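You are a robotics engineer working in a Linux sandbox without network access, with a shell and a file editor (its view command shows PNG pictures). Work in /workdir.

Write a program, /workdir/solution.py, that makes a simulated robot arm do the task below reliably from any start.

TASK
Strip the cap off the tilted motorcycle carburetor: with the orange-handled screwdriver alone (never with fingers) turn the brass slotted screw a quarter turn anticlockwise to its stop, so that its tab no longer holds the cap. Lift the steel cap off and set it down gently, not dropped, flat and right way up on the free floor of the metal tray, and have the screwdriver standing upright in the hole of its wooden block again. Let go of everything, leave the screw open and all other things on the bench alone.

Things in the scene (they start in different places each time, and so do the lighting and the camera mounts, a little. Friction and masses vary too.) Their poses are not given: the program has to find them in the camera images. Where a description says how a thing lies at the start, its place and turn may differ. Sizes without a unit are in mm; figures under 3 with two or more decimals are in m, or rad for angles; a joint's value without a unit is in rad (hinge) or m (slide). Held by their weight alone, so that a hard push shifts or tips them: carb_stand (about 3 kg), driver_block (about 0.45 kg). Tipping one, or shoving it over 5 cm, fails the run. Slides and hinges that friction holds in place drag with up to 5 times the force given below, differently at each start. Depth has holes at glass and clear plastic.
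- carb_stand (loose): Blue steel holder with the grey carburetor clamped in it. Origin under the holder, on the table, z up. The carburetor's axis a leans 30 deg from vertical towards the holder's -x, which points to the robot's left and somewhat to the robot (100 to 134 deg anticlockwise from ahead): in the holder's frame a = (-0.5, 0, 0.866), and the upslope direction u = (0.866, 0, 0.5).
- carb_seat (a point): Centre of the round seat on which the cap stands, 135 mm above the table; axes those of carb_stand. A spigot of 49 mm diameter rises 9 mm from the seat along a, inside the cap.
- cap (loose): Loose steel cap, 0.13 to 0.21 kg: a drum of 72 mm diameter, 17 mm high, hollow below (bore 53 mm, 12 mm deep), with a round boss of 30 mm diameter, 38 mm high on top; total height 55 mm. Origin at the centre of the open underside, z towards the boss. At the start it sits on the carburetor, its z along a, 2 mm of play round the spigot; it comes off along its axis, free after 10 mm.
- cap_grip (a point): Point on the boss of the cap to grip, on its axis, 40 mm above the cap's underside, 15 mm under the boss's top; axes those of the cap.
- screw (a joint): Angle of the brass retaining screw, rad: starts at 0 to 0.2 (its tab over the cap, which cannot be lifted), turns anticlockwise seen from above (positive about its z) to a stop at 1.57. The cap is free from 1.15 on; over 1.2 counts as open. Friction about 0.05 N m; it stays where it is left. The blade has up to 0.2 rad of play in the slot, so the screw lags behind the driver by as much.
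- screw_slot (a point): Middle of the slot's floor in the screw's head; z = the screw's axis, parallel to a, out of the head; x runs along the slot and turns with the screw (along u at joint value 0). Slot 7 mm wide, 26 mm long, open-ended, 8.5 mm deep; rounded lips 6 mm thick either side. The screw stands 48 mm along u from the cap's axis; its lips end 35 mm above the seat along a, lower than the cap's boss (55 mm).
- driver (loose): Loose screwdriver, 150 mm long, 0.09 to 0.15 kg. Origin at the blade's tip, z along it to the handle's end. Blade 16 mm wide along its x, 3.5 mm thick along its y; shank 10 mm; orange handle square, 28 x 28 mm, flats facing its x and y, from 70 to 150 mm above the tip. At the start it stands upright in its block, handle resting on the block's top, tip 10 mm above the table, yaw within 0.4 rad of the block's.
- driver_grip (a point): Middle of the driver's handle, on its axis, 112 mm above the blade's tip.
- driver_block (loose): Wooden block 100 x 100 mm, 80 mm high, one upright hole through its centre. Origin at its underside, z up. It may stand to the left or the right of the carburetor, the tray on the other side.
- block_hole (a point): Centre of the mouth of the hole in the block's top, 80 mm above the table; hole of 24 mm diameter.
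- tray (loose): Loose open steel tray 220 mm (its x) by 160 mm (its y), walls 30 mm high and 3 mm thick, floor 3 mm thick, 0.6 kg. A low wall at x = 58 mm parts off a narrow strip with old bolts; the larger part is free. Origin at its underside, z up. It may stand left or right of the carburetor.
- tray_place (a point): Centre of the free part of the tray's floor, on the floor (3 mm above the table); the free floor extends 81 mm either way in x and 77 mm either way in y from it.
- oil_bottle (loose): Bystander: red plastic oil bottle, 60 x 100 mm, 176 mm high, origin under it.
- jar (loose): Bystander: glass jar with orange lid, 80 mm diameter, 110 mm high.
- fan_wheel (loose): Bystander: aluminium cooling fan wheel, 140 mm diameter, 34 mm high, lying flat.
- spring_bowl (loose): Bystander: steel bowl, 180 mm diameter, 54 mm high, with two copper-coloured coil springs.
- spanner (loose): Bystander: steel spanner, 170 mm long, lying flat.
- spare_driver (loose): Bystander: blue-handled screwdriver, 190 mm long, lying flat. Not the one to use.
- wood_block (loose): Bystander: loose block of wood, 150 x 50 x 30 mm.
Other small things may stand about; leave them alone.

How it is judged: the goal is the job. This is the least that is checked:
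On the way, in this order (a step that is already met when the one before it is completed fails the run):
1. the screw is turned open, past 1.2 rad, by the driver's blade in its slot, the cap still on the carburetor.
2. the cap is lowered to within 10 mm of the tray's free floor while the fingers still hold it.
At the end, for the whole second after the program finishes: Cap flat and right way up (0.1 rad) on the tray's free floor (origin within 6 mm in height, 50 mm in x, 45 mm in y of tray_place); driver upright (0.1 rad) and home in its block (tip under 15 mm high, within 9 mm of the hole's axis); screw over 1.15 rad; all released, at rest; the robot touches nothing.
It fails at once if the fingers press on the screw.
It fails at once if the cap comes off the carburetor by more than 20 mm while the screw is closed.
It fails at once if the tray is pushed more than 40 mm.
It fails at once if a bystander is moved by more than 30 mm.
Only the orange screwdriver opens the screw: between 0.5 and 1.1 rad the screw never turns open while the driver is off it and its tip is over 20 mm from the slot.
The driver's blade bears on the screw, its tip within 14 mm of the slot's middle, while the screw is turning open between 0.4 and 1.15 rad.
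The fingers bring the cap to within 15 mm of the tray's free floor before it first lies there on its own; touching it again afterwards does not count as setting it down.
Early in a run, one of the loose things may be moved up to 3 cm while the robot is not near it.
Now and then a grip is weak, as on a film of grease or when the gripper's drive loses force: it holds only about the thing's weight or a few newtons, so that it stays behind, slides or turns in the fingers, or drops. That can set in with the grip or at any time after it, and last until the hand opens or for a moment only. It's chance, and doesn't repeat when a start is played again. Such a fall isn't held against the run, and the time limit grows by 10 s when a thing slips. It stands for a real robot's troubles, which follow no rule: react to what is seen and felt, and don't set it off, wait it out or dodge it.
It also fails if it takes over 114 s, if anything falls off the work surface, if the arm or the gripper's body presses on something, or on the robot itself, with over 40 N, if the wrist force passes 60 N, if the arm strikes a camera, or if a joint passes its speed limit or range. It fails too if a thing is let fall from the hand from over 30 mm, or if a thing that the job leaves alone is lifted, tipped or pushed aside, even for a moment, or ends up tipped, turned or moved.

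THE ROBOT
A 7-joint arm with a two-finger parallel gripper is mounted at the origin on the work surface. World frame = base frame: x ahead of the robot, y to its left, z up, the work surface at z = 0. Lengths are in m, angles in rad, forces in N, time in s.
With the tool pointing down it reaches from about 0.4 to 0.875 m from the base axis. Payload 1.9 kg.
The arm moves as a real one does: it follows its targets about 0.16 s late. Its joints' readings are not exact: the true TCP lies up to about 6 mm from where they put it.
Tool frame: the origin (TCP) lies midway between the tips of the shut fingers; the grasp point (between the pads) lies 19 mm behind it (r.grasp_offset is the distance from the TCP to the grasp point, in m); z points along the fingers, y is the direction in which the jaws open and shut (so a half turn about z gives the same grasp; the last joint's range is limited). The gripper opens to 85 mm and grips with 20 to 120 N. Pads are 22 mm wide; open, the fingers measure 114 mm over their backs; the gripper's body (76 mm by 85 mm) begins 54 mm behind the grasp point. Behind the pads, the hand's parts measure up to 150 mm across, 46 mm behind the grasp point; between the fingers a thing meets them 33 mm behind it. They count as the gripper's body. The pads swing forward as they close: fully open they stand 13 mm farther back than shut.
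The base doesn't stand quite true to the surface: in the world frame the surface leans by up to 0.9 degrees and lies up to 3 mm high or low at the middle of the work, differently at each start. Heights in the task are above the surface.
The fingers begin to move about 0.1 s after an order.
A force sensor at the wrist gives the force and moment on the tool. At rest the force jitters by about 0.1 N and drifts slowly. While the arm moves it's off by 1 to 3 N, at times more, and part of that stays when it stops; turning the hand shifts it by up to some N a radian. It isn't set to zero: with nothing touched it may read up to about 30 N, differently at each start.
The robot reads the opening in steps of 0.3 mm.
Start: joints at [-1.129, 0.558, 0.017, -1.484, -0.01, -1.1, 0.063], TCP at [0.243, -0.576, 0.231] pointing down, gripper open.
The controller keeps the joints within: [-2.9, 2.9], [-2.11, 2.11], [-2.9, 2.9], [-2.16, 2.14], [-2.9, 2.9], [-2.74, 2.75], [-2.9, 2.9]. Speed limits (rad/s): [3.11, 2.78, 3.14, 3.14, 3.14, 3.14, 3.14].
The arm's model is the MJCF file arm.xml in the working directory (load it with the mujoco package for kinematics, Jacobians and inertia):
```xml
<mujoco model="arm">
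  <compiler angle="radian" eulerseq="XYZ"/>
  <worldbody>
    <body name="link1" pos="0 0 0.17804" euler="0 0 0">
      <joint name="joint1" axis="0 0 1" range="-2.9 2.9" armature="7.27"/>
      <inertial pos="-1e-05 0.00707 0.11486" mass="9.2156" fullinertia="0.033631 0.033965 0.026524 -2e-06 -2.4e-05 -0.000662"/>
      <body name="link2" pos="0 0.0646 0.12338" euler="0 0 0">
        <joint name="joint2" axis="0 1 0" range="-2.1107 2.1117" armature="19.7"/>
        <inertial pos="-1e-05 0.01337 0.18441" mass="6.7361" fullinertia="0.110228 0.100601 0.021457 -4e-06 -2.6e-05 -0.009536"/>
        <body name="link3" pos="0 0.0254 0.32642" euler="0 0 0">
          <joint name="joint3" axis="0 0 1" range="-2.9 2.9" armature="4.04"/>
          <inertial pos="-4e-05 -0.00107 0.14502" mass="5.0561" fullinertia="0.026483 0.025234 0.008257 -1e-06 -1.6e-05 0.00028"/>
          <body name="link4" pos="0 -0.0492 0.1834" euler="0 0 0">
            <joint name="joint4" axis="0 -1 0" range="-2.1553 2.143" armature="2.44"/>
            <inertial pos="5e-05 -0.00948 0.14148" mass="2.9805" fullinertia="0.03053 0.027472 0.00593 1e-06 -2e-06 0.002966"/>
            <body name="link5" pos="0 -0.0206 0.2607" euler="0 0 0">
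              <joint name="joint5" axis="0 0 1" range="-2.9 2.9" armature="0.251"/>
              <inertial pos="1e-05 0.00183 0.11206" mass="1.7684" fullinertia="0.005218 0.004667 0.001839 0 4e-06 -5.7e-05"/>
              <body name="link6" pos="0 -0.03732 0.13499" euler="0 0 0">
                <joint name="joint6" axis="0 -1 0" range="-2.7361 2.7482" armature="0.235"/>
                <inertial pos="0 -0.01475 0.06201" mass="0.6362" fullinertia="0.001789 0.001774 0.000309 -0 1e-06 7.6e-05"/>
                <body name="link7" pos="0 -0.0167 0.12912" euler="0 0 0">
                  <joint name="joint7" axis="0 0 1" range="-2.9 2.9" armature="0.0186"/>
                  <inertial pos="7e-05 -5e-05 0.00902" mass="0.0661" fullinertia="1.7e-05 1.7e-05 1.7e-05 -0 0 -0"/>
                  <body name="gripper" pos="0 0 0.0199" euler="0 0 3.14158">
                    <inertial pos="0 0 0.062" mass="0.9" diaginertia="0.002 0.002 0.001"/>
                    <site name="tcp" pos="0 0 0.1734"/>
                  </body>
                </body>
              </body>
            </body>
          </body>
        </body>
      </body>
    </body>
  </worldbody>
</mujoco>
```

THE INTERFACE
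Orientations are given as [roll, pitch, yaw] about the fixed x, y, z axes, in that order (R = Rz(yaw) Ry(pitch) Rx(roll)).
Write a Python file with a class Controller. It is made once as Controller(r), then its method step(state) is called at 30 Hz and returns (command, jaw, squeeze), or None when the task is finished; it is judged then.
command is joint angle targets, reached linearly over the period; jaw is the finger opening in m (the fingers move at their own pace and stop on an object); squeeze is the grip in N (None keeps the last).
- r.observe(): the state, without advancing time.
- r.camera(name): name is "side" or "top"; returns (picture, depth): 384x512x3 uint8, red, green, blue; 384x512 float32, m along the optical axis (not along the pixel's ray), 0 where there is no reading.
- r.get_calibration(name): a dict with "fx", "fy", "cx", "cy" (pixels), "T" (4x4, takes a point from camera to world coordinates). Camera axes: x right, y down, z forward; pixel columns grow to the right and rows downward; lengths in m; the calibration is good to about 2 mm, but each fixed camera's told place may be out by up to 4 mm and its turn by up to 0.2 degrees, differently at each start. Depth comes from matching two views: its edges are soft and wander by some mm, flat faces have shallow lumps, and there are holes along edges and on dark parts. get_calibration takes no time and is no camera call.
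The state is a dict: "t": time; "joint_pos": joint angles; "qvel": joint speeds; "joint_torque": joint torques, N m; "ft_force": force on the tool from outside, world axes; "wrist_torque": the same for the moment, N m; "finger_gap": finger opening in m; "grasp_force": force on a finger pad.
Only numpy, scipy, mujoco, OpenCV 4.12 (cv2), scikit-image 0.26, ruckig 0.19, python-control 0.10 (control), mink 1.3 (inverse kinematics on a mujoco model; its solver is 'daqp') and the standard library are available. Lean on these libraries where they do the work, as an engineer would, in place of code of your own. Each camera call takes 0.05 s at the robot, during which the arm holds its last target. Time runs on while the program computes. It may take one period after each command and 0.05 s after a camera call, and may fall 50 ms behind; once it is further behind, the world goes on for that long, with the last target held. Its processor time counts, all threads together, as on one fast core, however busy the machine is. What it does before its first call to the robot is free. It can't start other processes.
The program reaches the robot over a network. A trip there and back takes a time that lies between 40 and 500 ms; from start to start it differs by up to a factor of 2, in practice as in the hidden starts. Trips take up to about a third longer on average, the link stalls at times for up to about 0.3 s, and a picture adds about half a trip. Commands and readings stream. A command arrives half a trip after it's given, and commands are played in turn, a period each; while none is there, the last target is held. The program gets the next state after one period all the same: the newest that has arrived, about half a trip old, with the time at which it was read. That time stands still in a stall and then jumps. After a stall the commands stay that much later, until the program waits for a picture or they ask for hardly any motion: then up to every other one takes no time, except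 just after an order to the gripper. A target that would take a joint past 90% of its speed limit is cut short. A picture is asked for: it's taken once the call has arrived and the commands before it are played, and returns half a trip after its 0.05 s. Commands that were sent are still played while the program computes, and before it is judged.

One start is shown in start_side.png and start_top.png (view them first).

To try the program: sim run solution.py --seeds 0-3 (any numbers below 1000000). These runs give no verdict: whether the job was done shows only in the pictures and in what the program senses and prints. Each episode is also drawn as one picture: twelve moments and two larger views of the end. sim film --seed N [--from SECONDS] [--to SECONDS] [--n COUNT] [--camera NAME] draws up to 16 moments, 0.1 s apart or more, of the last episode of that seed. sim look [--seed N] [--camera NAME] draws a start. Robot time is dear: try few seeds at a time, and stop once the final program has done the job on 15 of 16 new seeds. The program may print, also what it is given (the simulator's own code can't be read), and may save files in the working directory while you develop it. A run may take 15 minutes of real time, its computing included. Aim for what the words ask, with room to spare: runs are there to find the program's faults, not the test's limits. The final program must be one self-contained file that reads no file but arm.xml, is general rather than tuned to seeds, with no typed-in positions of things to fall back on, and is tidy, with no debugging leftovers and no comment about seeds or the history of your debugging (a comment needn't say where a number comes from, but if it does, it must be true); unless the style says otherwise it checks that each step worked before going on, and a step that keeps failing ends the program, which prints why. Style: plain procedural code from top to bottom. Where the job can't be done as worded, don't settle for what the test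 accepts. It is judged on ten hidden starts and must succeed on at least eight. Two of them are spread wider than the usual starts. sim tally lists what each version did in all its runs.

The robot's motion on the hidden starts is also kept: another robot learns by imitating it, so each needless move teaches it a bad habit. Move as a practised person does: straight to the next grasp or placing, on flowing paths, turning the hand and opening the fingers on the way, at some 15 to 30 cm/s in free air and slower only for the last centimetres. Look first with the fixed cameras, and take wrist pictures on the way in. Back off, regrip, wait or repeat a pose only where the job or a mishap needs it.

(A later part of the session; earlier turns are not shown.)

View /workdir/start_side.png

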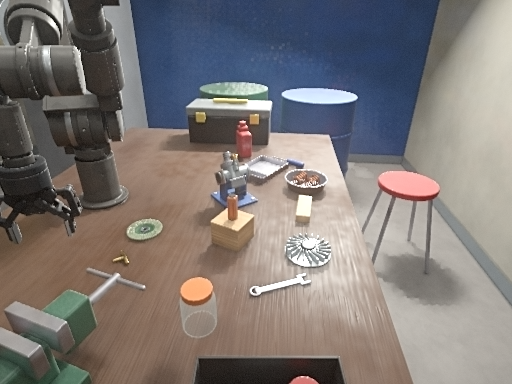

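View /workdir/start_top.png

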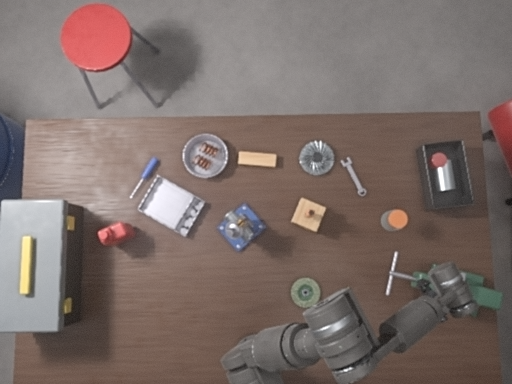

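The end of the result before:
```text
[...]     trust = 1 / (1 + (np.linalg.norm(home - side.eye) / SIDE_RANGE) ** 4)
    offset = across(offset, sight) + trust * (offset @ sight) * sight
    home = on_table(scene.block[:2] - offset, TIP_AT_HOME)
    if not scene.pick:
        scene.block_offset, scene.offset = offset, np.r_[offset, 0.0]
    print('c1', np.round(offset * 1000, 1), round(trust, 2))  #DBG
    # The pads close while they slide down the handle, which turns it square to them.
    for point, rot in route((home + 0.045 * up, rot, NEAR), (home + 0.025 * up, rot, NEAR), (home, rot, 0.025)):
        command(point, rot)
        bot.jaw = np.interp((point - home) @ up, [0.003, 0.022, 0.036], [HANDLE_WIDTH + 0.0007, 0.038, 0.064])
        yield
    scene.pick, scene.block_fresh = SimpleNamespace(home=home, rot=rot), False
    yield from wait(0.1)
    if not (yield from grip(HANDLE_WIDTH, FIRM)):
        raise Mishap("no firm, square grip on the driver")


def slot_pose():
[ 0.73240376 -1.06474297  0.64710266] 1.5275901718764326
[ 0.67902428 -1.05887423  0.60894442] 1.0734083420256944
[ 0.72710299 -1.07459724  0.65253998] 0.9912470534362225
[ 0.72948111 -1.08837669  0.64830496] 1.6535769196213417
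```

```bash
cd /workdir && cat > hook.py <<'E'

_survey=survey
def survey():
    ok=_survey()
    d=np.array([-.02,.022]); scene.block[:2]+=d; scene.handle_seen=scene.handle_seen+d
    scene.stand[:2]+=[.022,-.02]; scene.tray[:2]+=[.02,.02]
    return ok
_place=place_cap; _n=[0]
def place_cap(clear):
    _n[0]+=1
    if _n[0]>1: yield from _place(clear); return
    k=0
    for _ in _place(clear):
        if k==0 and np.linalg.norm(aimed()-tray_place())<.02: k=1; bot.jaw=.05; yield from wait(.6); yield from move((aimed()+.08*UP,bot.rot,.2)); bot.jaw=0; yield from wait(1)
        yield
E
cat work.py hook.py logger.py > dev.py; sim run dev.py --seeds 11
```

```text
seed 11: ran (63.95 s, 0.5 s of it while the program computed)
  peaks (forces smoothed over 0.04 s; joint_speed as a share of its limit): {'wrist_N': 20.91, 'joint_speed': 0.29}
  printed:
    log data/run_54711.pk
    [ 0.663 -0.137 -1.92 ] [ 0.548  0.287 -0.466] [ 0.485 -0.388 -2.086]
    handle moved [ 20.8 -24.1] hand [0.6 0.1]
    stand [-22.   20.1  -1. ]
    block [ 19.7 -22.1   4.9]
    tray [-20.  -20.1   1. ]
    c1 [-9.1 -1.9] 0.16
    gap 0.027248
    blob 46 600
    stand [-0.7 -0.2 -3.5]
    block [ 0.5  0.7 -5.9]
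    tray [ 0.  -0.   1.7]
    shift [-0.2  3.5  0. ]
    contact [-0.2 -0.2 -2.3] [0.1 0.4 0. ]
    turn 1.94 1.84 drag -0.01 0.01 -0.2
    stand [-8.4 -7.5 84.6]
    block [-0.1 -0.7 -4.8]
    tray [ 0.1 -0.1 -1.4]
    slot 1.55 0.38 0.29 0.38
    home vs pick [ 0.3  1.8 -0. ]
    hole None [ 0.  0. -0.]
    home [-0.1  0.3  0.2]
    gap 0.028558000000000004
    cap force [ 2.8  3.4 -7.6]
    WEAK 40.925 3.400341644883156
    tray None 0.0
    the cap has left the hand
    fallen [ 0.48571046 -0.38809222] 0.05898785967561206 0.017846895367563727
    gap 0.028820000000000002
    WEAK 48.7917 17.821851074695587
    tray None 0.0
    the cap has left the hand
    fallen [ 0.48310123 -0.39032672] 0.060209774398927676 0.017048796777486944
    gap 0.028820000000000002
    tray [ 0.2  0.2 -1. ] 0.028820000000000002
    stand [-0.4 -0.4 -0.8]
    block [-0.1  0.1  6.7]
    tray None
seed 11 drawn, picture: /workdir/pics/film_41_11.png
1 run
```

```bash
cd /workdir && python pk.py 54711 | tail -32; sim tally | tail -2
```

View /workdir/pics/film_41_11.png

```text
     29.2  1.2 F  1.8 qv 0.19 open_screw/return_driver/move
     30.5  1.1 F  1.9 qv 0.12 open_screw/return_driver/press
     31.7  0.4 F 12.5 qv 0.03 open_screw/return_driver/release
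     32.2  3.1 F  3.1 qv 0.86 move_cap/pick_cap/move
     35.4  0.1 F  2.0 qv 0.27 move_cap/pick_cap/wait
     35.5  0.7 F  2.3 qv 0.23 move_cap/pick_cap/grip
     36.2  1.2 F 13.6 qv 0.06 move_cap/pick_cap
     37.5  2.9 F  3.9 qv 0.90 move_cap/place_cap
     40.5  0.6 F  2.4 qv 0.40 move_cap/place_cap/wait
     41.1  0.9 F  2.3 qv 0.31 move_cap/place_cap/move
     42.0  1.0 F  1.5 qv 0.31 move_cap/place_cap/wait
     43.0  0.2 F  1.1 qv 0.01 move_cap/place_cap
     43.3  0.7 F  1.2 qv 0.00 move_cap/release
     44.0  1.0 F  1.4 qv 0.37 move_cap/pick_fallen_cap/move
     45.0  0.2 F  1.7 qv 0.27 move_cap/pick_fallen_cap/wait
     45.2  2.5 F  2.6 qv 0.51 move_cap/pick_fallen_cap/move
     47.7  0.1 F  1.4 qv 0.16 move_cap/pick_fallen_cap/wait
     47.8  0.7 F  1.5 qv 0.12 move_cap/pick_fallen_cap/grip
     48.5  0.9 F 14.0 qv 0.32 move_cap/place_cap/place_cap
     49.5  0.2 F  2.1 qv 0.34 move_cap/place_cap/place_cap/brake
     49.8  0.7 F  2.1 qv 0.16 move_cap/release
     50.5  1.1 F  2.9 qv 0.40 move_cap/pick_fallen_cap/move
     51.6  0.2 F  2.4 qv 0.39 move_cap/pick_fallen_cap/wait
     51.8  2.4 F  2.3 qv 0.40 move_cap/pick_fallen_cap/move
     54.2  0.1 F  1.9 qv 0.19 move_cap/pick_fallen_cap/wait
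     54.3  0.8 F 17.6 qv 0.13 move_cap/pick_fallen_cap/grip
     55.1  1.7 F 18.8 qv 0.25 move_cap/place_cap/place_cap
     56.9  2.8 F  2.2 qv 0.16 move_cap/place_cap/place_cap/press
     59.8  0.5 F 13.6 qv 0.02 move_cap/place_cap/place_cap/release
     60.2  0.9 F  1.7 qv 0.22 move_cap/place_cap/place_cap/move
     61.1  0.2 F  1.8 qv 0.26 wait
     61.4  0.0 F  1.7 qv 0.15 
version 12, dev.py: 1 runs, on seeds 11; peak wrist force 21 N, highest fall 14 mm, largest shift of a thing to be left alone 0 mm
The program as it stands hasn't run.
```

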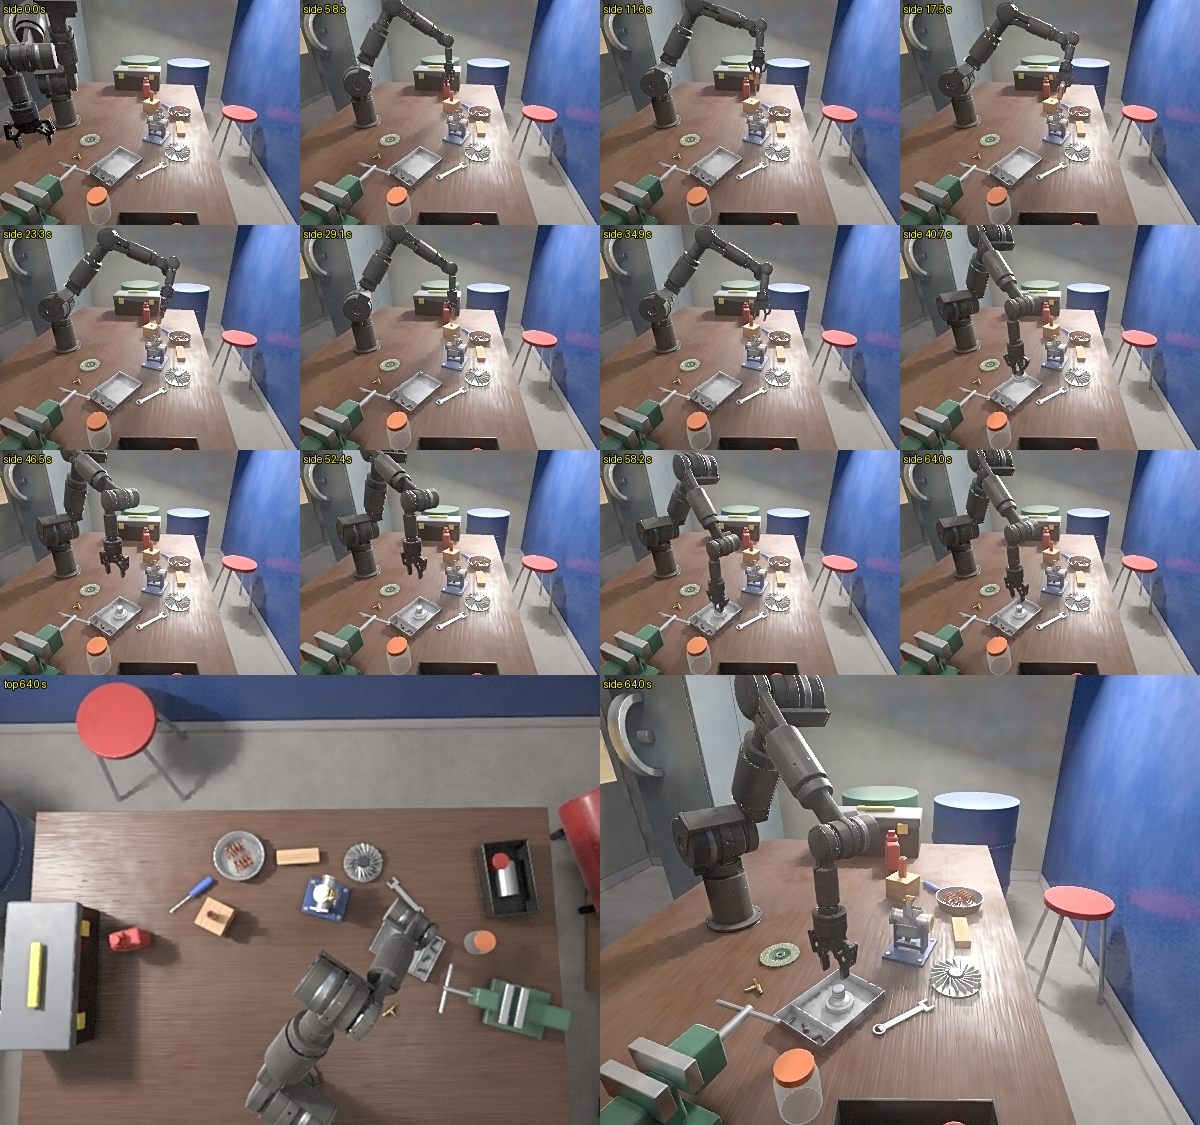

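```bash
cd /workdir && cat > mk.sh <<'E'
grep -v '#DBG' work.py > solution.py
python - <<'P'
import ast,re
s=open('solution.py').read(); t=ast.parse(s)
names=[n.id for n in ast.walk(t) if isinstance(n,ast.Name) and isinstance(n.ctx,ast.Load)]
print('unused',[x for x in {n.id for n in ast.walk(t) if isinstance(n,ast.Name) and isinstance(n.ctx,ast.Store)}|{f.name for f in t.body if isinstance(f,ast.FunctionDef)} if x not in names])
print(max(map(len,s.splitlines())),len(s.splitlines()))
import solution
P
E
sh mk.sh; awk 'length>120' solution.py
```

```text
unused ['_']
127 955
    band = (np.linalg.norm(local[..., :2], axis=-1) < 0.08) & (local[..., 2] > HAND_BAND[0]) & (local[..., 2] < HAND_BAND[1])
        legs = [(home + (doubt + 0.005) * up, rot, 0.05 if bot.slipped else NEAR)] * int((aimed() - home) @ up > doubt + 0.005)
```

```bash
cd /workdir && python - <<'E'
from ed import *
rep("""    band = (np.linalg.norm(local[..., :2], axis=-1) < 0.08) & (local[..., 2] > HAND_BAND[0]) & (local[..., 2] < HAND_BAND[1])
""","""    band = (local[..., 2] > HAND_BAND[0]) & (local[..., 2] < HAND_BAND[1])
    band &= np.linalg.norm(local[..., :2], axis=-1) < 0.08
""")
rep("""        legs = [(home + (doubt + 0.005) * up, rot, 0.05 if bot.slipped else NEAR)] * int((aimed() - home) @ up > doubt + 0.005)
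""","""        legs = []
        if (aimed() - home) @ up > doubt + 0.005:
            legs = [(home + (doubt + 0.005) * up, rot, 0.05 if bot.slipped else NEAR)]
""")
rep("""    yield from move_cap()
""","""    print("The screw is open and the driver is back in its block.")
    yield from move_cap()
    print("The cap is in the tray.")
""")
save()
E
sh mk.sh; sim run solution.py --seeds 12-15
```

```text
unused ['_']
120 960
seed 12: stopped at 134.01 s: out of time (134.01 s, 0.89 s of it while the program computed)
  peaks (forces smoothed over 0.04 s; joint_speed as a share of its limit): {'wrist_N': 31.07, 'joint_speed': 0.31}
  printed:
    the blade does not find the slot
    the grip on the driver gave way
    the blade does not find the slot
seed 13: ran (45.92 s, 0.38 s of it while the program computed)
  peaks (forces smoothed over 0.04 s; joint_speed as a share of its limit): {'wrist_N': 25.13, 'joint_speed': 0.3}
  printed:
    The screw is open and the driver is back in its block.
    The cap is in the tray.
seed 14: ran (47.15 s, 0.38 s of it while the program computed)
  peaks (forces smoothed over 0.04 s; joint_speed as a share of its limit): {'wrist_N': 26.37, 'joint_speed': 0.47}
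  printed:
    The screw is open and the driver is back in its block.
    The cap is in the tray.
seed 15: ran (46.01 s, 0.37 s of it while the program computed)
  peaks (forces smoothed over 0.04 s; joint_speed as a share of its limit): {'wrist_N': 20.09, 'joint_speed': 0.39}
  printed:
    The screw is open and the driver is back in its block.
    The cap is in the tray.
seed 12 drawn, picture: /workdir/pics/film_45_12.png
seed 13 drawn, picture: /workdir/pics/film_45_13.png
seed 14 drawn, picture: /workdir/pics/film_45_14.png
seed 15 drawn, picture: /workdir/pics/film_45_15.png
4 run
```

View /workdir/pics/film_45_12.png

```bash
cd /workdir && sed 's/^TRIES = 5/TRIES = 1/' work.py | cat - logger.py > dev.py; sim run dev.py --seeds 12
```

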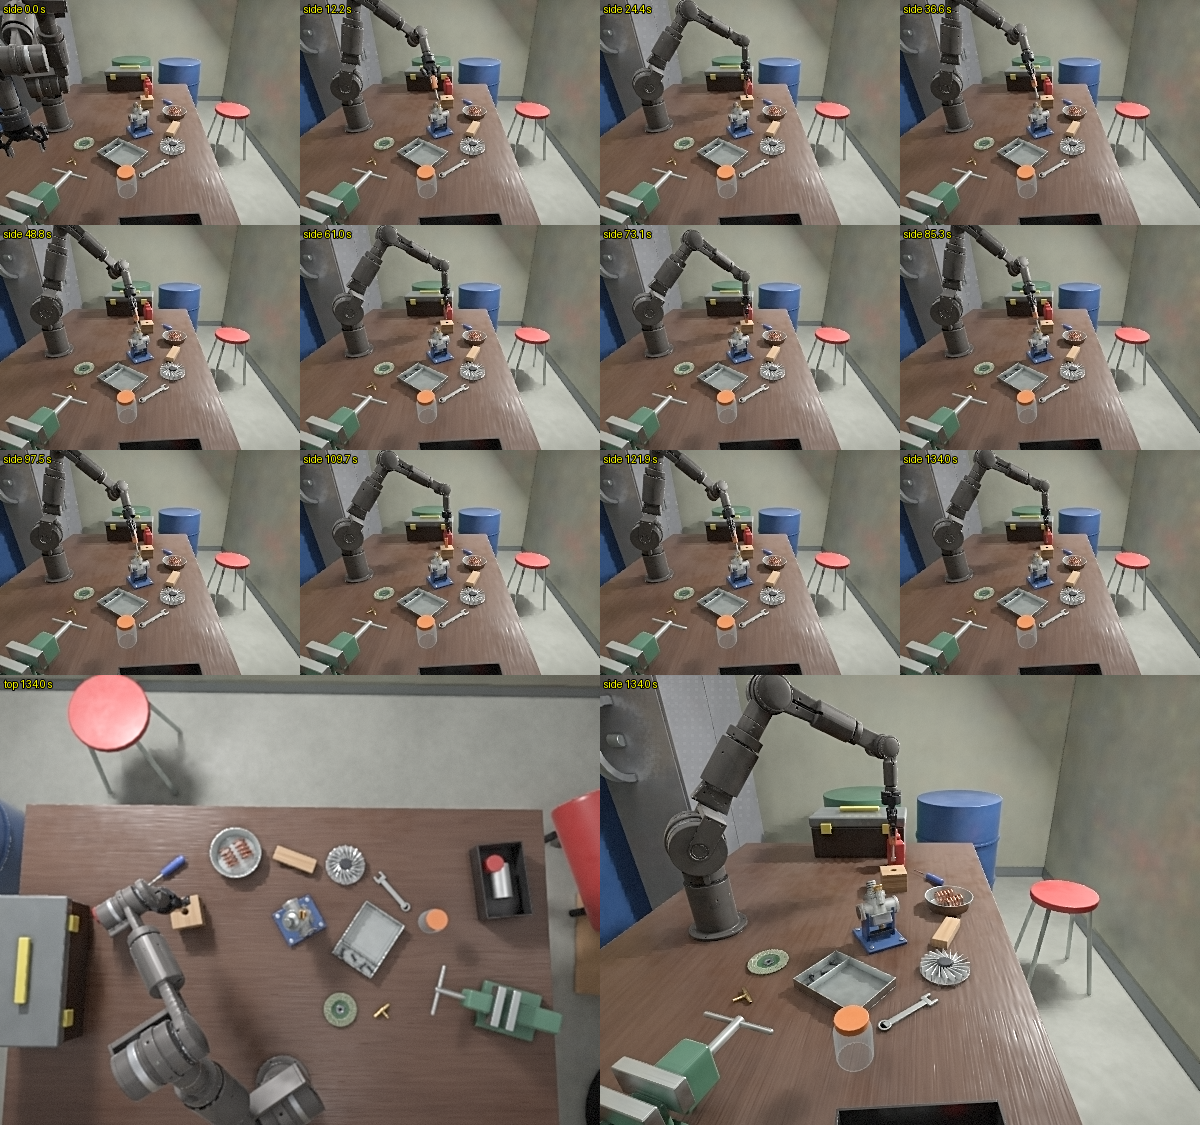

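```text
seed 12: ran (31.96 s, 0.57 s of it while the program computed)
  peaks (forces smoothed over 0.04 s; joint_speed as a share of its limit): {'wrist_N': 12.25, 'joint_speed': 0.31}
  printed:
    log data/run_07476.pk
    [ 0.56  -0.046 -1.054] [0.583 0.342 0.188] [ 0.495 -0.292  2.555]
    handle moved [-1.5  1.8] hand [-4.1 -2.7]
    c1 [7.7 0.2] 0.15
    gap 0.027248
    WEAK 10.7583 37.736400961875916
    the grip on the driver gave way
    stand [-0.1 -0.  -2.7]
    block [ 0.  -0.1 -0.6]
    tray [ 0.1  0.  -1.2]
    slot 0.25 0.22 0.2 0.05
    home vs pick [-0.   0.1 -0. ]
    in hand 0.89 [-7.3  0.   5.6] -6.0
    hole None [-0. -0. -0.]
    home [-0.   0.1 -2.1]
    Stopped: the screw could not be opened
seed 12 drawn, picture: /workdir/pics/film_46_12.png
1 run
```

```bash
cd /workdir && cat > hook.py <<'E'

_ins=insert_blade
def insert_blade():
    try:
        yield from _ins()
    except Mishap as m: print(m)
    yield from wait(.3); look('top'); look('side')
    raise Stop('test')
E
cat work.py hook.py logger.py > dev.py; sim run dev.py --seeds 12; python pk.py 07476 | tail -22; python pics.py 07476; python t5.py 07476; cat t5.py
```

View /workdir/pics/z0.png

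```text
seed 12: ran (18.62 s, 0.33 s of it while the program computed)
  peaks (forces smoothed over 0.04 s; joint_speed as a share of its limit): {'wrist_N': 21.65, 'joint_speed': 0.31}
  printed:
    log data/run_07476.pk
    [ 0.56  -0.046 -1.054] [0.583 0.342 0.188] [ 0.495 -0.292  2.555]
    handle moved [-1.5  1.8] hand [-4.1 -2.7]
    c1 [7.7 0.2] 0.15
    gap 0.027248
    blob 70 635
    stand [0.1 1.5 0.5]
    block [-0.1 -0.  -0.1]
    tray [-0.1  0.   1.5]
    shift [ 3.3 -3.8 -0. ]
    contact [-0.3 -0.4 -0.6] [-0.2  0.5  0. ]
    Stopped: test
seed 12 drawn, picture: /workdir/pics/film_47_12.png
1 run
07476
      0.0  5.5 F  1.7 qv 0.63 open_screw/pick_driver/move
      5.5  0.0 F  0.9 qv 0.20 open_screw/pick_driver/wait
      5.6  2.4 F  1.7 qv 0.22 open_screw/pick_driver
      8.1  0.1 F  1.5 qv 0.05 open_screw/pick_driver/wait
      8.2  0.4 F  1.4 qv 0.05 open_screw/pick_driver/grip
      8.6  3.1 F 12.8 qv 0.96 open_screw/carry_to_screw/move
     11.7  0.2 F  1.5 qv 0.21 open_screw/carry_to_screw/wait
     11.9  1.3 F  1.3 qv 0.12 open_screw/insert_blade/insert_blade/lower_blade/move
     13.2  2.9 F  1.1 qv 0.09 open_screw/insert_blade/insert_blade/lower_blade/press
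     16.1  0.3 F 21.7 qv 0.01 open_screw/insert_blade/wait
     16.5  0.0 F 23.4 qv 0.00 
from off import *
import sys
rows=[]
for name in sys.argv[1:]:
    L=setup(name); slot,a,al=slot_pose(); row=[]
    for p in L['pics']:
        if p['name']!='top': continue
        v=V(p); u,w=px(v,slot).astype(int)
        row.append(cv2.resize(p['im'][w-30:w+30,u-30:u+30,::-1],(400,400),interpolation=cv2.INTER_CUBIC))
    rows.append(np.hstack((row+[row[0]*0]*5)[:5]))
cv2.imwrite('pics/z0.png',np.vstack(rows))
```

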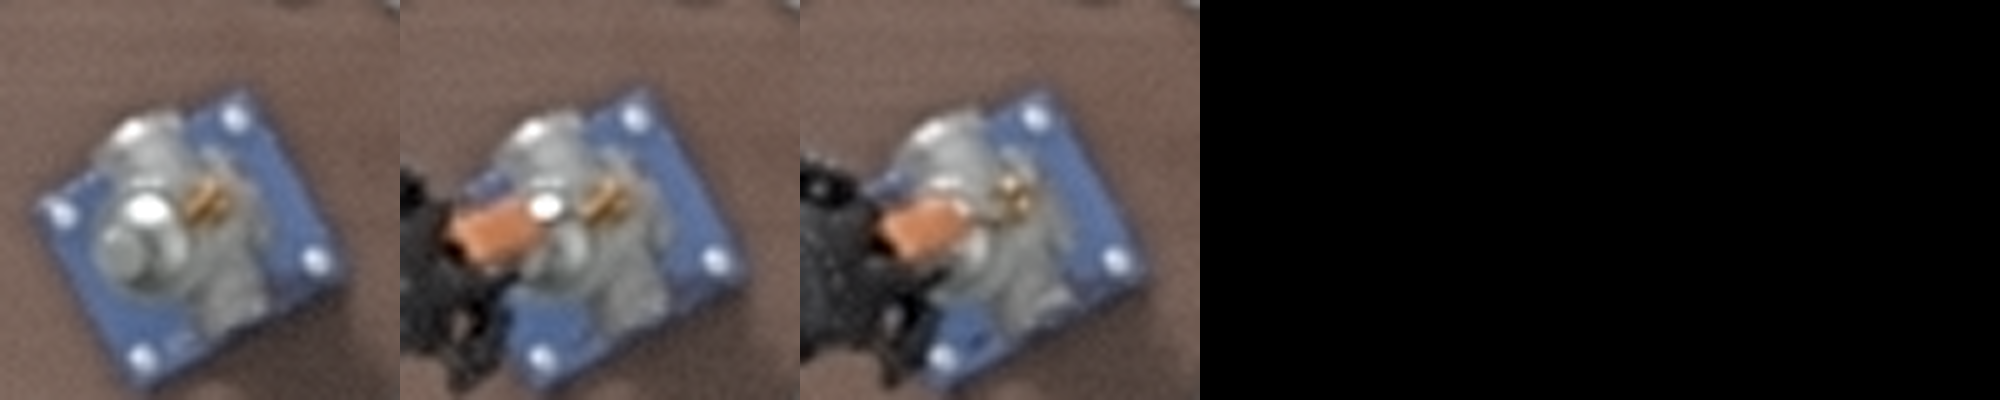

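```bash
cd /workdir && cat > hook.py <<'E'

_ret=return_driver; _t=[0]
_turn=turn_screw
def turn_screw():
    _t[0]=1
    yield from _turn()
def return_driver():
    yield from _ret()
    if _t[0]:
        print('screw',scene.screw); raise Stop('test')
E
cat work.py hook.py logger.py > dev.py; sim run dev.py --seeds 12; python pk.py 07476 | tail -12;  python t5.py 07476
```

View /workdir/pics/z0.png

```text
seed 12: ran (30.79 s, 0.38 s of it while the program computed)
  peaks (forces smoothed over 0.04 s; joint_speed as a share of its limit): {'wrist_N': 28.5, 'joint_speed': 0.31}
  printed:
    log data/run_07476.pk
    [ 0.56  -0.046 -1.054] [0.583 0.342 0.188] [ 0.495 -0.292  2.555]
    handle moved [-1.5  1.8] hand [-4.1 -2.7]
    c1 [7.7 0.2] 0.15
    gap 0.027248
    blob 70 635
    stand [0.1 1.5 0.5]
    block [-0.1 -0.  -0.1]
    tray [-0.1  0.   1.5]
    shift [ 3.3 -3.8 -0. ]
    contact [-0.3 -0.4 -0.6] [-0.3  0.5  0. ]
    turn 1.3 1.05 drag 0.08 0.81 0.52
    stand [-0.1 -1.5  1. ]
    block [ 0.1 -0.1 -2.3]
    tray [ 0.  -0.1 -2.6]
    slot 1.0 0.34 0.03 0.14
    home vs pick [-0.  -0.2  0. ]
    hole None [-0.  0. -0.]
    home [ 0.  -0.1  0.3]
    screw 0.9999999999999998
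    Stopped: test
seed 12 drawn, picture: /workdir/pics/film_48_12.png
1 run
      8.6  3.1 F 12.8 qv 0.96 open_screw/carry_to_screw/move
     11.7  0.2 F  1.5 qv 0.21 open_screw/carry_to_screw/wait
     11.9  1.3 F  1.3 qv 0.12 open_screw/insert_blade/lower_blade/move
     13.2  2.8 F  1.1 qv 0.09 open_screw/insert_blade/lower_blade/press
     16.1  2.6 F 28.6 qv 0.58 open_screw/turn_screw/turn_screw
     18.7  1.1 F 29.0 qv 0.60 open_screw/turn_screw/turn_screw/move
     19.9  4.3 F 27.2 qv 0.54 open_screw/return_driver/return_driver/enter_hole/move
     24.2  1.9 F  1.4 qv 0.08 open_screw/return_driver/return_driver/enter_hole/press
     26.2  1.2 F  1.6 qv 0.19 open_screw/return_driver/return_driver/move
     27.4  1.1 F  1.7 qv 0.08 open_screw/return_driver/return_driver/press
     28.6  0.4 F 10.9 qv 0.03 open_screw/return_driver/return_driver/release
     29.0  0.0 F  1.0 qv 0.01
```

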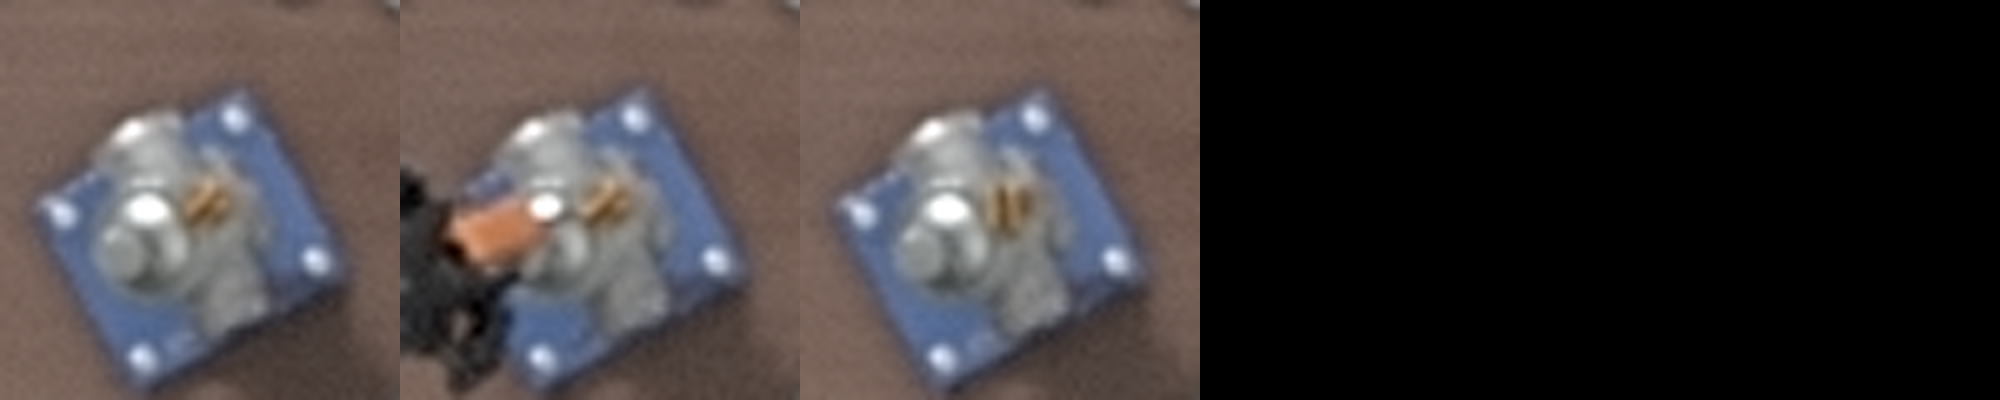

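```bash
cd /workdir && cat > t10.py <<'E'
import sys,rd
from off import *
for n in sys.argv[2:]:
    L=setup(n); S=L['steps']; idx=[i for i,s in enumerate(S) if 'turn_screw' in s['where']]
    z=S[max(i for i,s in enumerate(S[:idx[0]]) if s['where'].endswith('lower_blade/move'))+1]
    R0=S[idx[0]]['crot']; p0=S[idx[0]]['cpos']+R0@S[idx[0]]['tool']
    print(n)
    for i in range(idx[0]-6,idx[-1]+10,int(sys.argv[1])):
        s=S[i]; pos,R=tool_pose(s['joint_pos']); T=s['wrist_torque']-z['wrist_torque']; F=s['ft_force']-z['ft_force']
        ang=lambda R:-Rotation.from_matrix(R@R0.T).as_rotvec()@R0[:,2]
        print('%.1f cmd %.2f act %.2f tw %.2f'%(s['t'],ang(s['crot']),ang(R),T@R[:,2]),'F',np.round(F@R0,1),'side',np.round(np.cross(T,R[:,2])@R0/.296,1)[:2],'cmd',np.round((s['cpos']+s['crot']@s['tool']-p0)@R0*1000,1),'act',np.round((pos+R@s['tool']-p0)@R0*1000,1),round(s['grasp_force']))
E
python t10.py 4 07476; python t10.py 10 54711 38287 59952
```

```text
07476
15.8 cmd -0.00 act -0.00 tw -0.00 F [-0.1 -0.1 -0. ] side [0. 0.] cmd [ 0.  -0.   1.4] act [-0.4 -0.4 -0.9] 68
16.0 cmd -0.00 act -0.00 tw -0.01 F [-0.1 -0.1 -0.2] side [0. 0.] cmd [ 0.  -0.   2.1] act [-0.4 -0.4 -0.3] 68
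16.1 cmd 0.01 act -0.00 tw -0.00 F [-0.8  0.9 -8. ] side [-0.6  1. ] cmd [ 0.  0. -0.] act [-0.3 -0.4  0.1] 69
16.2 cmd 0.03 act -0.00 tw -0.01 F [ -2.    2.8 -15.5] side [-1.8  3. ] cmd [-0.  0.  0.] act [-0.1 -0.6  0.2] 70
16.4 cmd 0.07 act -0.00 tw 0.01 F [ -2.6   3.9 -22.1] side [-2.6  4.1] cmd [-0.1  0.1  0. ] act [ 0.1 -0.8  0.3] 71
16.5 cmd 0.13 act 0.00 tw 0.01 F [ -2.7   3.8 -22.3] side [-2.6  4.1] cmd [-0.2  0.3  0. ] act [ 0.1 -0.8  0.3] 71
16.6 cmd 0.21 act 0.02 tw 0.03 F [ -1.4   1.2 -21. ] side [-1.3  1.5] cmd [-0.2  0.3  0. ] act [ 0.1 -0.9  0.3] 70
16.8 cmd 0.29 act 0.06 tw 0.03 F [ -0.1  -0.  -20.3] side [-0.1  0. ] cmd [-0.2  0.3  0. ] act [ 0.1 -1.   0.3] 70
16.9 cmd 0.37 act 0.11 tw 0.05 F [  0.1  -0.1 -20.5] side [ 0. -0.] cmd [-0.2  0.3  0. ] act [ 0.2 -1.   0.3] 70
17.0 cmd 0.45 act 0.18 tw 0.08 F [  0.5  -0.  -20. ] side [-0.  0.] cmd [-0.2  0.3 -0. ] act [ 0.2 -1.   0.3] 70
17.2 cmd 0.53 act 0.26 tw 0.15 F [  0.6   2.4 -21.5] side [0.6 2.9] cmd [-0.2  0.3  0. ] act [ 0.2 -0.9  0.3] 70
17.3 cmd 0.61 act 0.33 tw 0.21 F [  1.4   5.6 -22.5] side [1.5 5.7] cmd [-0.2  0.4  0. ] act [ 0.2 -0.7  0.4] 70
17.4 cmd 0.67 act 0.42 tw 0.41 F [  2.6   7.6 -23.6] side [2.2 7.5] cmd [-0.1  0.7  0. ] act [ 0.3 -0.7  0.4] 70
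17.6 cmd 0.73 act 0.49 tw 0.47 F [  3.    7.  -23.3] side [2.5 7.2] cmd [-0.   0.9  0. ] act [ 0.3 -0.7  0.4] 70
17.7 cmd 0.79 act 0.57 tw 0.50 F [  3.7   7.  -23.1] side [2.8 7. ] cmd [0.1 1.1 0. ] act [ 0.3 -0.7  0.4] 70
17.8 cmd 0.85 act 0.63 tw 0.54 F [  3.9   6.8 -22.5] side [3.  6.7] cmd [0.2 1.3 0. ] act [ 0.3 -0.7  0.4] 70
18.0 cmd 0.91 act 0.70 tw 0.58 F [  4.4   6.2 -23. ] side [3.1 6.4] cmd [0.3 1.6 0. ] act [ 0.3 -0.7  0.4] 70
18.1 cmd 0.98 act 0.76 tw 0.61 F [  4.3   6.1 -22.6] side [3.3 6.2] cmd [0.4 1.7 0. ] act [ 0.3 -0.7  0.4] 70
18.2 cmd 1.05 act 0.82 tw 0.66 F [  4.5   5.4 -22.8] side [3.5 6. ] cmd [0.5 1.9 0. ] act [ 0.3 -0.7  0.3] 70
18.4 cmd 1.12 act 0.88 tw 0.70 F [  5.2   4.5 -23.1] side [3.8 5.5] cmd [0.6 2.1 0. ] act [ 0.3 -0.7  0.4] 70
18.5 cmd 1.19 act 0.95 tw 0.73 F [  3.8   2.6 -27.6] side [3.  3.3] cmd [0.7 2.2 0. ] act [ 0.3 -0.6  0.4] 71
18.6 cmd 1.27 act 1.02 tw 0.78 F [  4.5   2.4 -28.2] side [3.1 2.8] cmd [0.8 2.3 0. ] act [ 0.3 -0.5  0.4] 71
18.7 cmd 1.29 act 1.06 tw 0.80 F [  4.3   1.8 -29.3] side [3.1 2.6] cmd [0.8 2.3 0. ] act [ 0.3 -0.5  0.5] 71
18.9 cmd 1.28 act 1.16 tw 0.88 F [  4.5   1.6 -29.2] side [3.2 2.1] cmd [0.8 2.3 0. ] act [ 0.3 -0.5  0.5] 71
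19.0 cmd 1.23 act 1.24 tw 0.91 F [  4.6   0.9 -29.1] side [3.2 1.8] cmd [0.8 2.3 0. ] act [ 0.3 -0.5  0.5] 71
19.2 cmd 1.15 act 1.28 tw 0.93 F [  4.5   0.8 -29.3] side [3.2 1.7] cmd [0.8 2.3 0. ] act [ 0.3 -0.5  0.5] 71
19.3 cmd 1.05 act 1.27 tw 0.89 F [  4.7   0.7 -29.2] side [3.3 1.7] cmd [0.8 2.3 0. ] act [ 0.3 -0.5  0.5] 71
19.4 cmd 0.97 act 1.24 tw 0.76 F [  4.9   0.7 -28.8] side [3.2 1.8] cmd [0.8 2.3 0. ] act [ 0.3 -0.5  0.5] 71
19.6 cmd 0.92 act 1.16 tw 0.62 F [  2.8   1.1 -28.1] side [1.5 1.7] cmd [0.8 2.3 0. ] act [ 0.2 -0.5  0.5] 71
19.7 cmd 0.90 act 1.11 tw 0.58 F [  1.3  -0.  -27.9] side [0.1 0.7] cmd [0.8 2.3 0. ] act [ 0.2 -0.6  0.5] 71
19.9 cmd 0.89 act 1.01 tw 0.51 F [  0.8  -0.5 -27.5] side [-0.2  0.2] cmd [0.8 2.3 0. ] act [ 0.2 -0.6  0.5] 71
20.0 cmd 0.89 act 0.95 tw 0.48 F [  0.9  -0.5 -27.6] side [-0.2  0.2] cmd [ 0.8  2.3 -0.5] act [ 0.2 -0.6  0.5] 71
20.1 cmd 0.89 act 0.91 tw 0.46 F [  0.8  -0.1 -27.8] side [-0.3  0.2] cmd [ 0.8  2.3 -3.4] act [ 0.2 -0.6  0.5] 71
54711
16.4 cmd -0.00 act -0.00 tw -0.01 F [ 0.  -0.1  0.2] side [-0. -0.] cmd [-0.  -0.   2.2] act [-0.2 -0.2 -0.7] 69
16.8 cmd 0.02 act -0.00 tw -0.02 F [  1.4   1.4 -11.5] side [0.9 1.4] cmd [ 0.  0. -0.] act [-0.4 -0.3  0.2] 70
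17.1 cmd 0.13 act -0.00 tw -0.04 F [  1.3   3.2 -21.5] side [0.6 3.4] cmd [ 0.   0.1 -0. ] act [-0.3 -0.5  0.4] 71
17.4 cmd 0.31 act 0.05 tw 0.01 F [  0.8  -1.2 -20.5] side [-0.1 -1. ] cmd [0.1 0.2 0. ] act [-0.4 -0.6  0.3] 71
17.7 cmd 0.46 act 0.20 tw 0.07 F [ 1.2 -7.2 -9.1] side [ 0.3 -6.6] cmd [ 0.1 -0.  -0. ] act [-0.4 -0.9  0.5] 70
18.1 cmd 0.63 act 0.36 tw 0.10 F [ 0.  -7.1 -2.1] side [-0.5 -6.6] cmd [ 0.1 -0.6 -0. ] act [-0.6 -1.   0.6] 70
18.4 cmd 0.82 act 0.53 tw 0.08 F [-2.1 -6.8  2.4] side [-2.5 -5.9] cmd [-0.1 -1.1 -0. ] act [-0.7 -1.   0.7] 69
18.7 cmd 0.94 act 0.70 tw 0.04 F [-2.3 -6.6 -4.3] side [-2.6 -5.4] cmd [-0.2 -1.3 -0. ] act [-1.  -0.9  1.1] 70
19.1 cmd 1.14 act 0.85 tw 0.01 F [-2.4 -6.3 -5.1] side [-2.8 -4.8] cmd [-0.4 -1.7 -0. ] act [-1.2 -0.9  1.5] 70
19.4 cmd 1.30 act 1.02 tw 0.00 F [-3.2 -5.6 -4.9] side [-3.4 -4.2] cmd [-0.6 -1.9  0. ] act [-1.4 -0.8  2. ] 70
19.7 cmd 1.46 act 1.17 tw -0.01 F [-3.7 -5.3 -4.5] side [-4.1 -3.5] cmd [-0.8 -2.2  0. ] act [-1.7 -0.7  2.4] 70
20.1 cmd 1.61 act 1.39 tw -0.03 F [-5.  -3.9 -2.8] side [-5.1 -2.3] cmd [-1.1 -2.4  0. ] act [-2.  -0.6  3. ] 70
20.4 cmd 1.69 act 1.53 tw -0.05 F [-5.6 -3.6 -1.9] side [-5.6 -1.3] cmd [-1.5 -2.5 -0. ] act [-2.2 -0.5  3.4] 69
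20.7 cmd 1.75 act 1.65 tw -0.06 F [-6.1 -2.6 -2.4] side [-5.5 -0.4] cmd [-1.9 -2.5  0. ] act [-2.4 -0.4  3.8] 69
21.1 cmd 1.81 act 1.71 tw -0.07 F [-5.4 -2.  -3.9] side [-5.1  0. ] cmd [-2.3 -2.6  0. ] act [-2.5 -0.3  4.1] 70
21.4 cmd 1.87 act 1.77 tw -0.06 F [-5.4 -1.9 -4.7] side [-4.8  0.5] cmd [-2.6 -2.5  0. ] act [-2.6 -0.3  4.3] 70
21.8 cmd 1.93 act 1.84 tw -0.00 F [-4.9 -1.5 -3.6] side [-4.3  0.6] cmd [-3.  -2.5  0. ] act [-2.7 -0.3  4.5] 69
22.1 cmd 1.90 act 1.90 tw 0.06 F [-5.9 -1.3  7.7] side [-5.2  0.6] cmd [-3.  -2.5  0. ] act [-2.5 -1.   3.8] 69
22.4 cmd 1.74 act 1.93 tw -0.01 F [-7.3 -1.   4.2] side [-6.4  1.2] cmd [-3.  -2.5  0. ] act [-2.  -2.8  1.3] 70
22.8 cmd 1.68 act 1.82 tw -0.19 F [-1.7 -2.4  1.1] side [-1.1 -0.4] cmd [-3.  -2.5  0. ] act [-1.6 -3.2  0.7] 70
38287
46.6 cmd -0.00 act -0.00 tw -0.01 F [ 0.5  0.  -0.2] side [ 0. -0.] cmd [ 0.  -0.   1.4] act [-0.3 -0.5 -1.1] 69
47.0 cmd 0.02 act -0.00 tw 0.00 F [ -1.3   1.7 -12.9] side [-1.6  1.9] cmd [-0.  0.  0.] act [-0.1 -0.6  0.2] 70
47.3 cmd 0.13 act 0.00 tw 0.01 F [ -2.9   3.2 -22.2] side [-3.1  3.5] cmd [-0.2  0.2  0. ] act [ 0.2 -0.8  0.3] 72
47.6 cmd 0.31 act 0.07 tw -0.01 F [  0.1   2.2 -21.3] side [-0.3  2.6] cmd [-0.2  0.3  0. ] act [ 0.3 -0.8  0.3] 71
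47.9 cmd 0.46 act 0.23 tw -0.01 F [  2.6  10.4 -24.6] side [ 2.3 10.2] cmd [-0.1  0.8  0. ] act [ 0.4 -0.5  0.4] 72
48.3 cmd 0.51 act 0.42 tw 0.00 F [  4.1   7.8 -23.1] side [3.7 8. ] cmd [0.1 1.3 0. ] act [ 0.4 -0.2  0.4] 72
48.6 cmd 0.64 act 0.48 tw -0.04 F [  3.9   6.4 -22.3] side [3.8 6.6] cmd [0.4 1.9 0. ] act [ 0.3 -0.3  0.3] 72
48.9 cmd 0.82 act 0.58 tw -0.11 F [  2.5   2.4 -24.8] side [2.5 2.8] cmd [0.6 2.3 0. ] act [ 0.4 -0.3  0.4] 72
49.3 cmd 1.02 act 0.74 tw -0.19 F [  1.1   0.5 -27.5] side [0.8 0.8] cmd [0.7 2.4 0. ] act [ 0.5 -0.6  0.4] 72
49.6 cmd 1.22 act 0.93 tw -0.30 F [  1.2  -1.1 -21.1] side [ 1.2 -0.8] cmd [0.7 2.4 0. ] act [ 0.7 -0.8  0.6] 71
49.9 cmd 1.42 act 1.14 tw -0.44 F [  1.1  -2.9 -24.2] side [ 1.3 -2.6] cmd [0.7 2.3 0. ] act [ 0.5 -0.9  0.8] 72
50.3 cmd 1.54 act 1.34 tw -0.55 F [  1.2  -3.8 -14.1] side [ 1.4 -3.4] cmd [0.8 2.1 0. ] act [ 0.4 -0.9  0.9] 71
50.6 cmd 1.61 act 1.49 tw -0.62 F [ -1.   -4.4 -10.9] side [-0.4 -4.3] cmd [0.8 1.9 0. ] act [ 0.3 -0.9  0.9] 70
50.9 cmd 1.67 act 1.58 tw -0.66 F [-1.5 -4.7 -7.3] side [-1.  -4.4] cmd [0.8 1.6 0. ] act [ 0.3 -0.9  0.9] 70
51.1 cmd 1.71 act 1.62 tw -0.67 F [-0.7 -4.2 -4.4] side [-0.3 -4.2] cmd [0.8 1.4 0. ] act [ 0.3 -0.8  1. ] 69
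51.6 cmd 1.76 act 1.68 tw -0.70 F [-2.5 -4.5 -4.9] side [-2.1 -4.4] cmd [0.7 1.2 0. ] act [ 0.2 -0.8  1. ] 69
52.0 cmd 1.82 act 1.73 tw -0.71 F [-2.4 -4.1 -2.9] side [-1.9 -4. ] cmd [0.6 0.9 0. ] act [ 0.2 -0.8  1. ] 69
52.3 cmd 1.88 act 1.78 tw -0.67 F [-1.9 -4.  -0.3] side [-1.6 -3.9] cmd [0.4 0.6 0. ] act [ 0.2 -0.8  1. ] 69
52.6 cmd 1.88 act 1.84 tw -0.57 F [-0.2 -2.9  3.3] side [ 0.3 -2.9] cmd [0.4 0.6 0. ] act [ 0.3 -0.7  1.1] 69
52.9 cmd 1.73 act 1.89 tw -0.60 F [ 1.  -3.7  2.2] side [ 1.3 -3.9] cmd [0.4 0.6 0. ] act [ 0.3 -0.2  1. ] 69
53.3 cmd 1.65 act 1.81 tw -0.84 F [ 0.2 -4.6 -0.4] side [ 0.2 -4.6] cmd [0.4 0.6 0. ] act [0.2 0.2 1. ] 70
53.6 cmd 1.65 act 1.67 tw -0.94 F [-1.  -1.4  0.1] side [-0.5 -1.1] cmd [ 0.4  0.6 -3.4] act [0.3 1.2 0.9] 70
59952
14.1 cmd -0.00 act -0.00 tw -0.00 F [-0.  -0.1 -0.2] side [ 0. -0.] cmd [-0.   0.   1.7] act [ 0.2  0.1 -1. ] 69
14.4 cmd 0.02 act -0.00 tw 0.00 F [-0.3  1.5 -9.6] side [-0.3  1.7] cmd [-0.  0.  0.] act [ 0.3 -0.1  0.1] 70
14.8 cmd 0.13 act -0.00 tw -0.01 F [ -0.6   4.1 -22. ] side [-0.8  4.2] cmd [-0.   0.2  0. ] act [ 0.5 -0.3  0.4] 71
15.1 cmd 0.33 act 0.04 tw 0.02 F [ -1.1  -0.5 -20.5] side [-0.6 -0.2] cmd [-0.1  0.3  0. ] act [ 0.5 -0.5  0.3] 71
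15.3 cmd 0.49 act 0.14 tw 0.01 F [ -0.5  -0.5 -20.2] side [-0.2 -0.5] cmd [-0.1  0.3  0. ] act [ 0.5 -0.5  0.3] 71
15.7 cmd 0.69 act 0.36 tw 0.08 F [ -1.1  -1.7 -14.6] side [-0.4 -1.6] cmd [-0.1  0.3  0. ] act [-0.1 -0.8  0.2] 70
16.0 cmd 0.87 act 0.52 tw 0.26 F [ -1.8  -3.2 -12.6] side [-0.7 -2.9] cmd [-0.1  0.1  0. ] act [-0.3 -1.   0.2] 71
16.4 cmd 1.07 act 0.74 tw 0.27 F [-3.  -3.9 -8.2] side [-1.4 -3.1] cmd [-0.2 -0.1  0. ] act [-0.4 -1.3  0.2] 71
16.8 cmd 1.27 act 0.92 tw 0.30 F [-5.3 -3.8 -4.2] side [-3.3 -4.1] cmd [-0.4 -0.3  0. ] act [-0.5 -1.3  0.3] 70
17.1 cmd 1.47 act 1.10 tw 0.33 F [-6.7 -3.8  0.4] side [-4.5 -4.1] cmd [-0.6 -0.6  0. ] act [-0.6 -1.2  0.3] 70
17.4 cmd 1.61 act 1.30 tw 0.36 F [-7.1 -2.8 -2. ] side [-4.9 -3.3] cmd [-1.  -0.9  0. ] act [-0.6 -1.2  0.5] 70
17.7 cmd 1.69 act 1.49 tw 0.40 F [-7.1 -1.9 -4.1] side [-4.5 -2.7] cmd [-1.3 -1.1  0. ] act [-0.8 -1.1  0.7] 70
18.1 cmd 1.74 act 1.62 tw 0.42 F [-6.5 -1.2 -5.3] side [-3.7 -2.3] cmd [-1.5 -1.3  0. ] act [-0.9 -1.1  0.9] 70
18.4 cmd 1.80 act 1.69 tw 0.42 F [-6.4 -0.9 -7.8] side [-3.5 -2. ] cmd [-1.8 -1.4  0. ] act [-1.  -1.1  1.1] 71
18.7 cmd 1.86 act 1.75 tw 0.43 F [-5.9 -0.6 -9.1] side [-3.  -1.9] cmd [-2.  -1.5  0. ] act [-1.  -1.1  1.2] 71
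19.1 cmd 1.92 act 1.82 tw 0.43 F [ -5.7  -0.1 -10.5] side [-2.8 -1.7] cmd [-2.1 -1.6  0. ] act [-1.1 -1.1  1.3] 71
19.4 cmd 1.98 act 1.88 tw 0.45 F [ -5.5  -0.1 -11.2] side [-2.4 -1.5] cmd [-2.3 -1.7  0. ] act [-1.1 -1.   1.4] 71
19.7 cmd 2.00 act 1.93 tw 0.61 F [-3.9  0.2 -8.3] side [-1.2 -1.5] cmd [-2.4 -1.7  0. ] act [-1.1 -1.   1.5] 71
20.1 cmd 1.87 act 2.00 tw 0.70 F [-2.6  0.8 -6.9] side [ 0.5 -1.1] cmd [-2.4 -1.7  0. ] act [-1.2 -0.9  1.8] 71
20.3 cmd 1.75 act 1.99 tw 0.61 F [-2.2  0.5 -7. ] side [ 0.9 -1.3] cmd [-2.4 -1.7  0. ] act [-1.2 -0.9  1.8] 71
20.8 cmd 1.75 act 1.81 tw 0.22 F [ 1.6  1.  -8.2] side [ 4.5 -0.4] cmd [-2.4 -1.7 -1. ] act [-1.1 -0.9  1.8] 70
```

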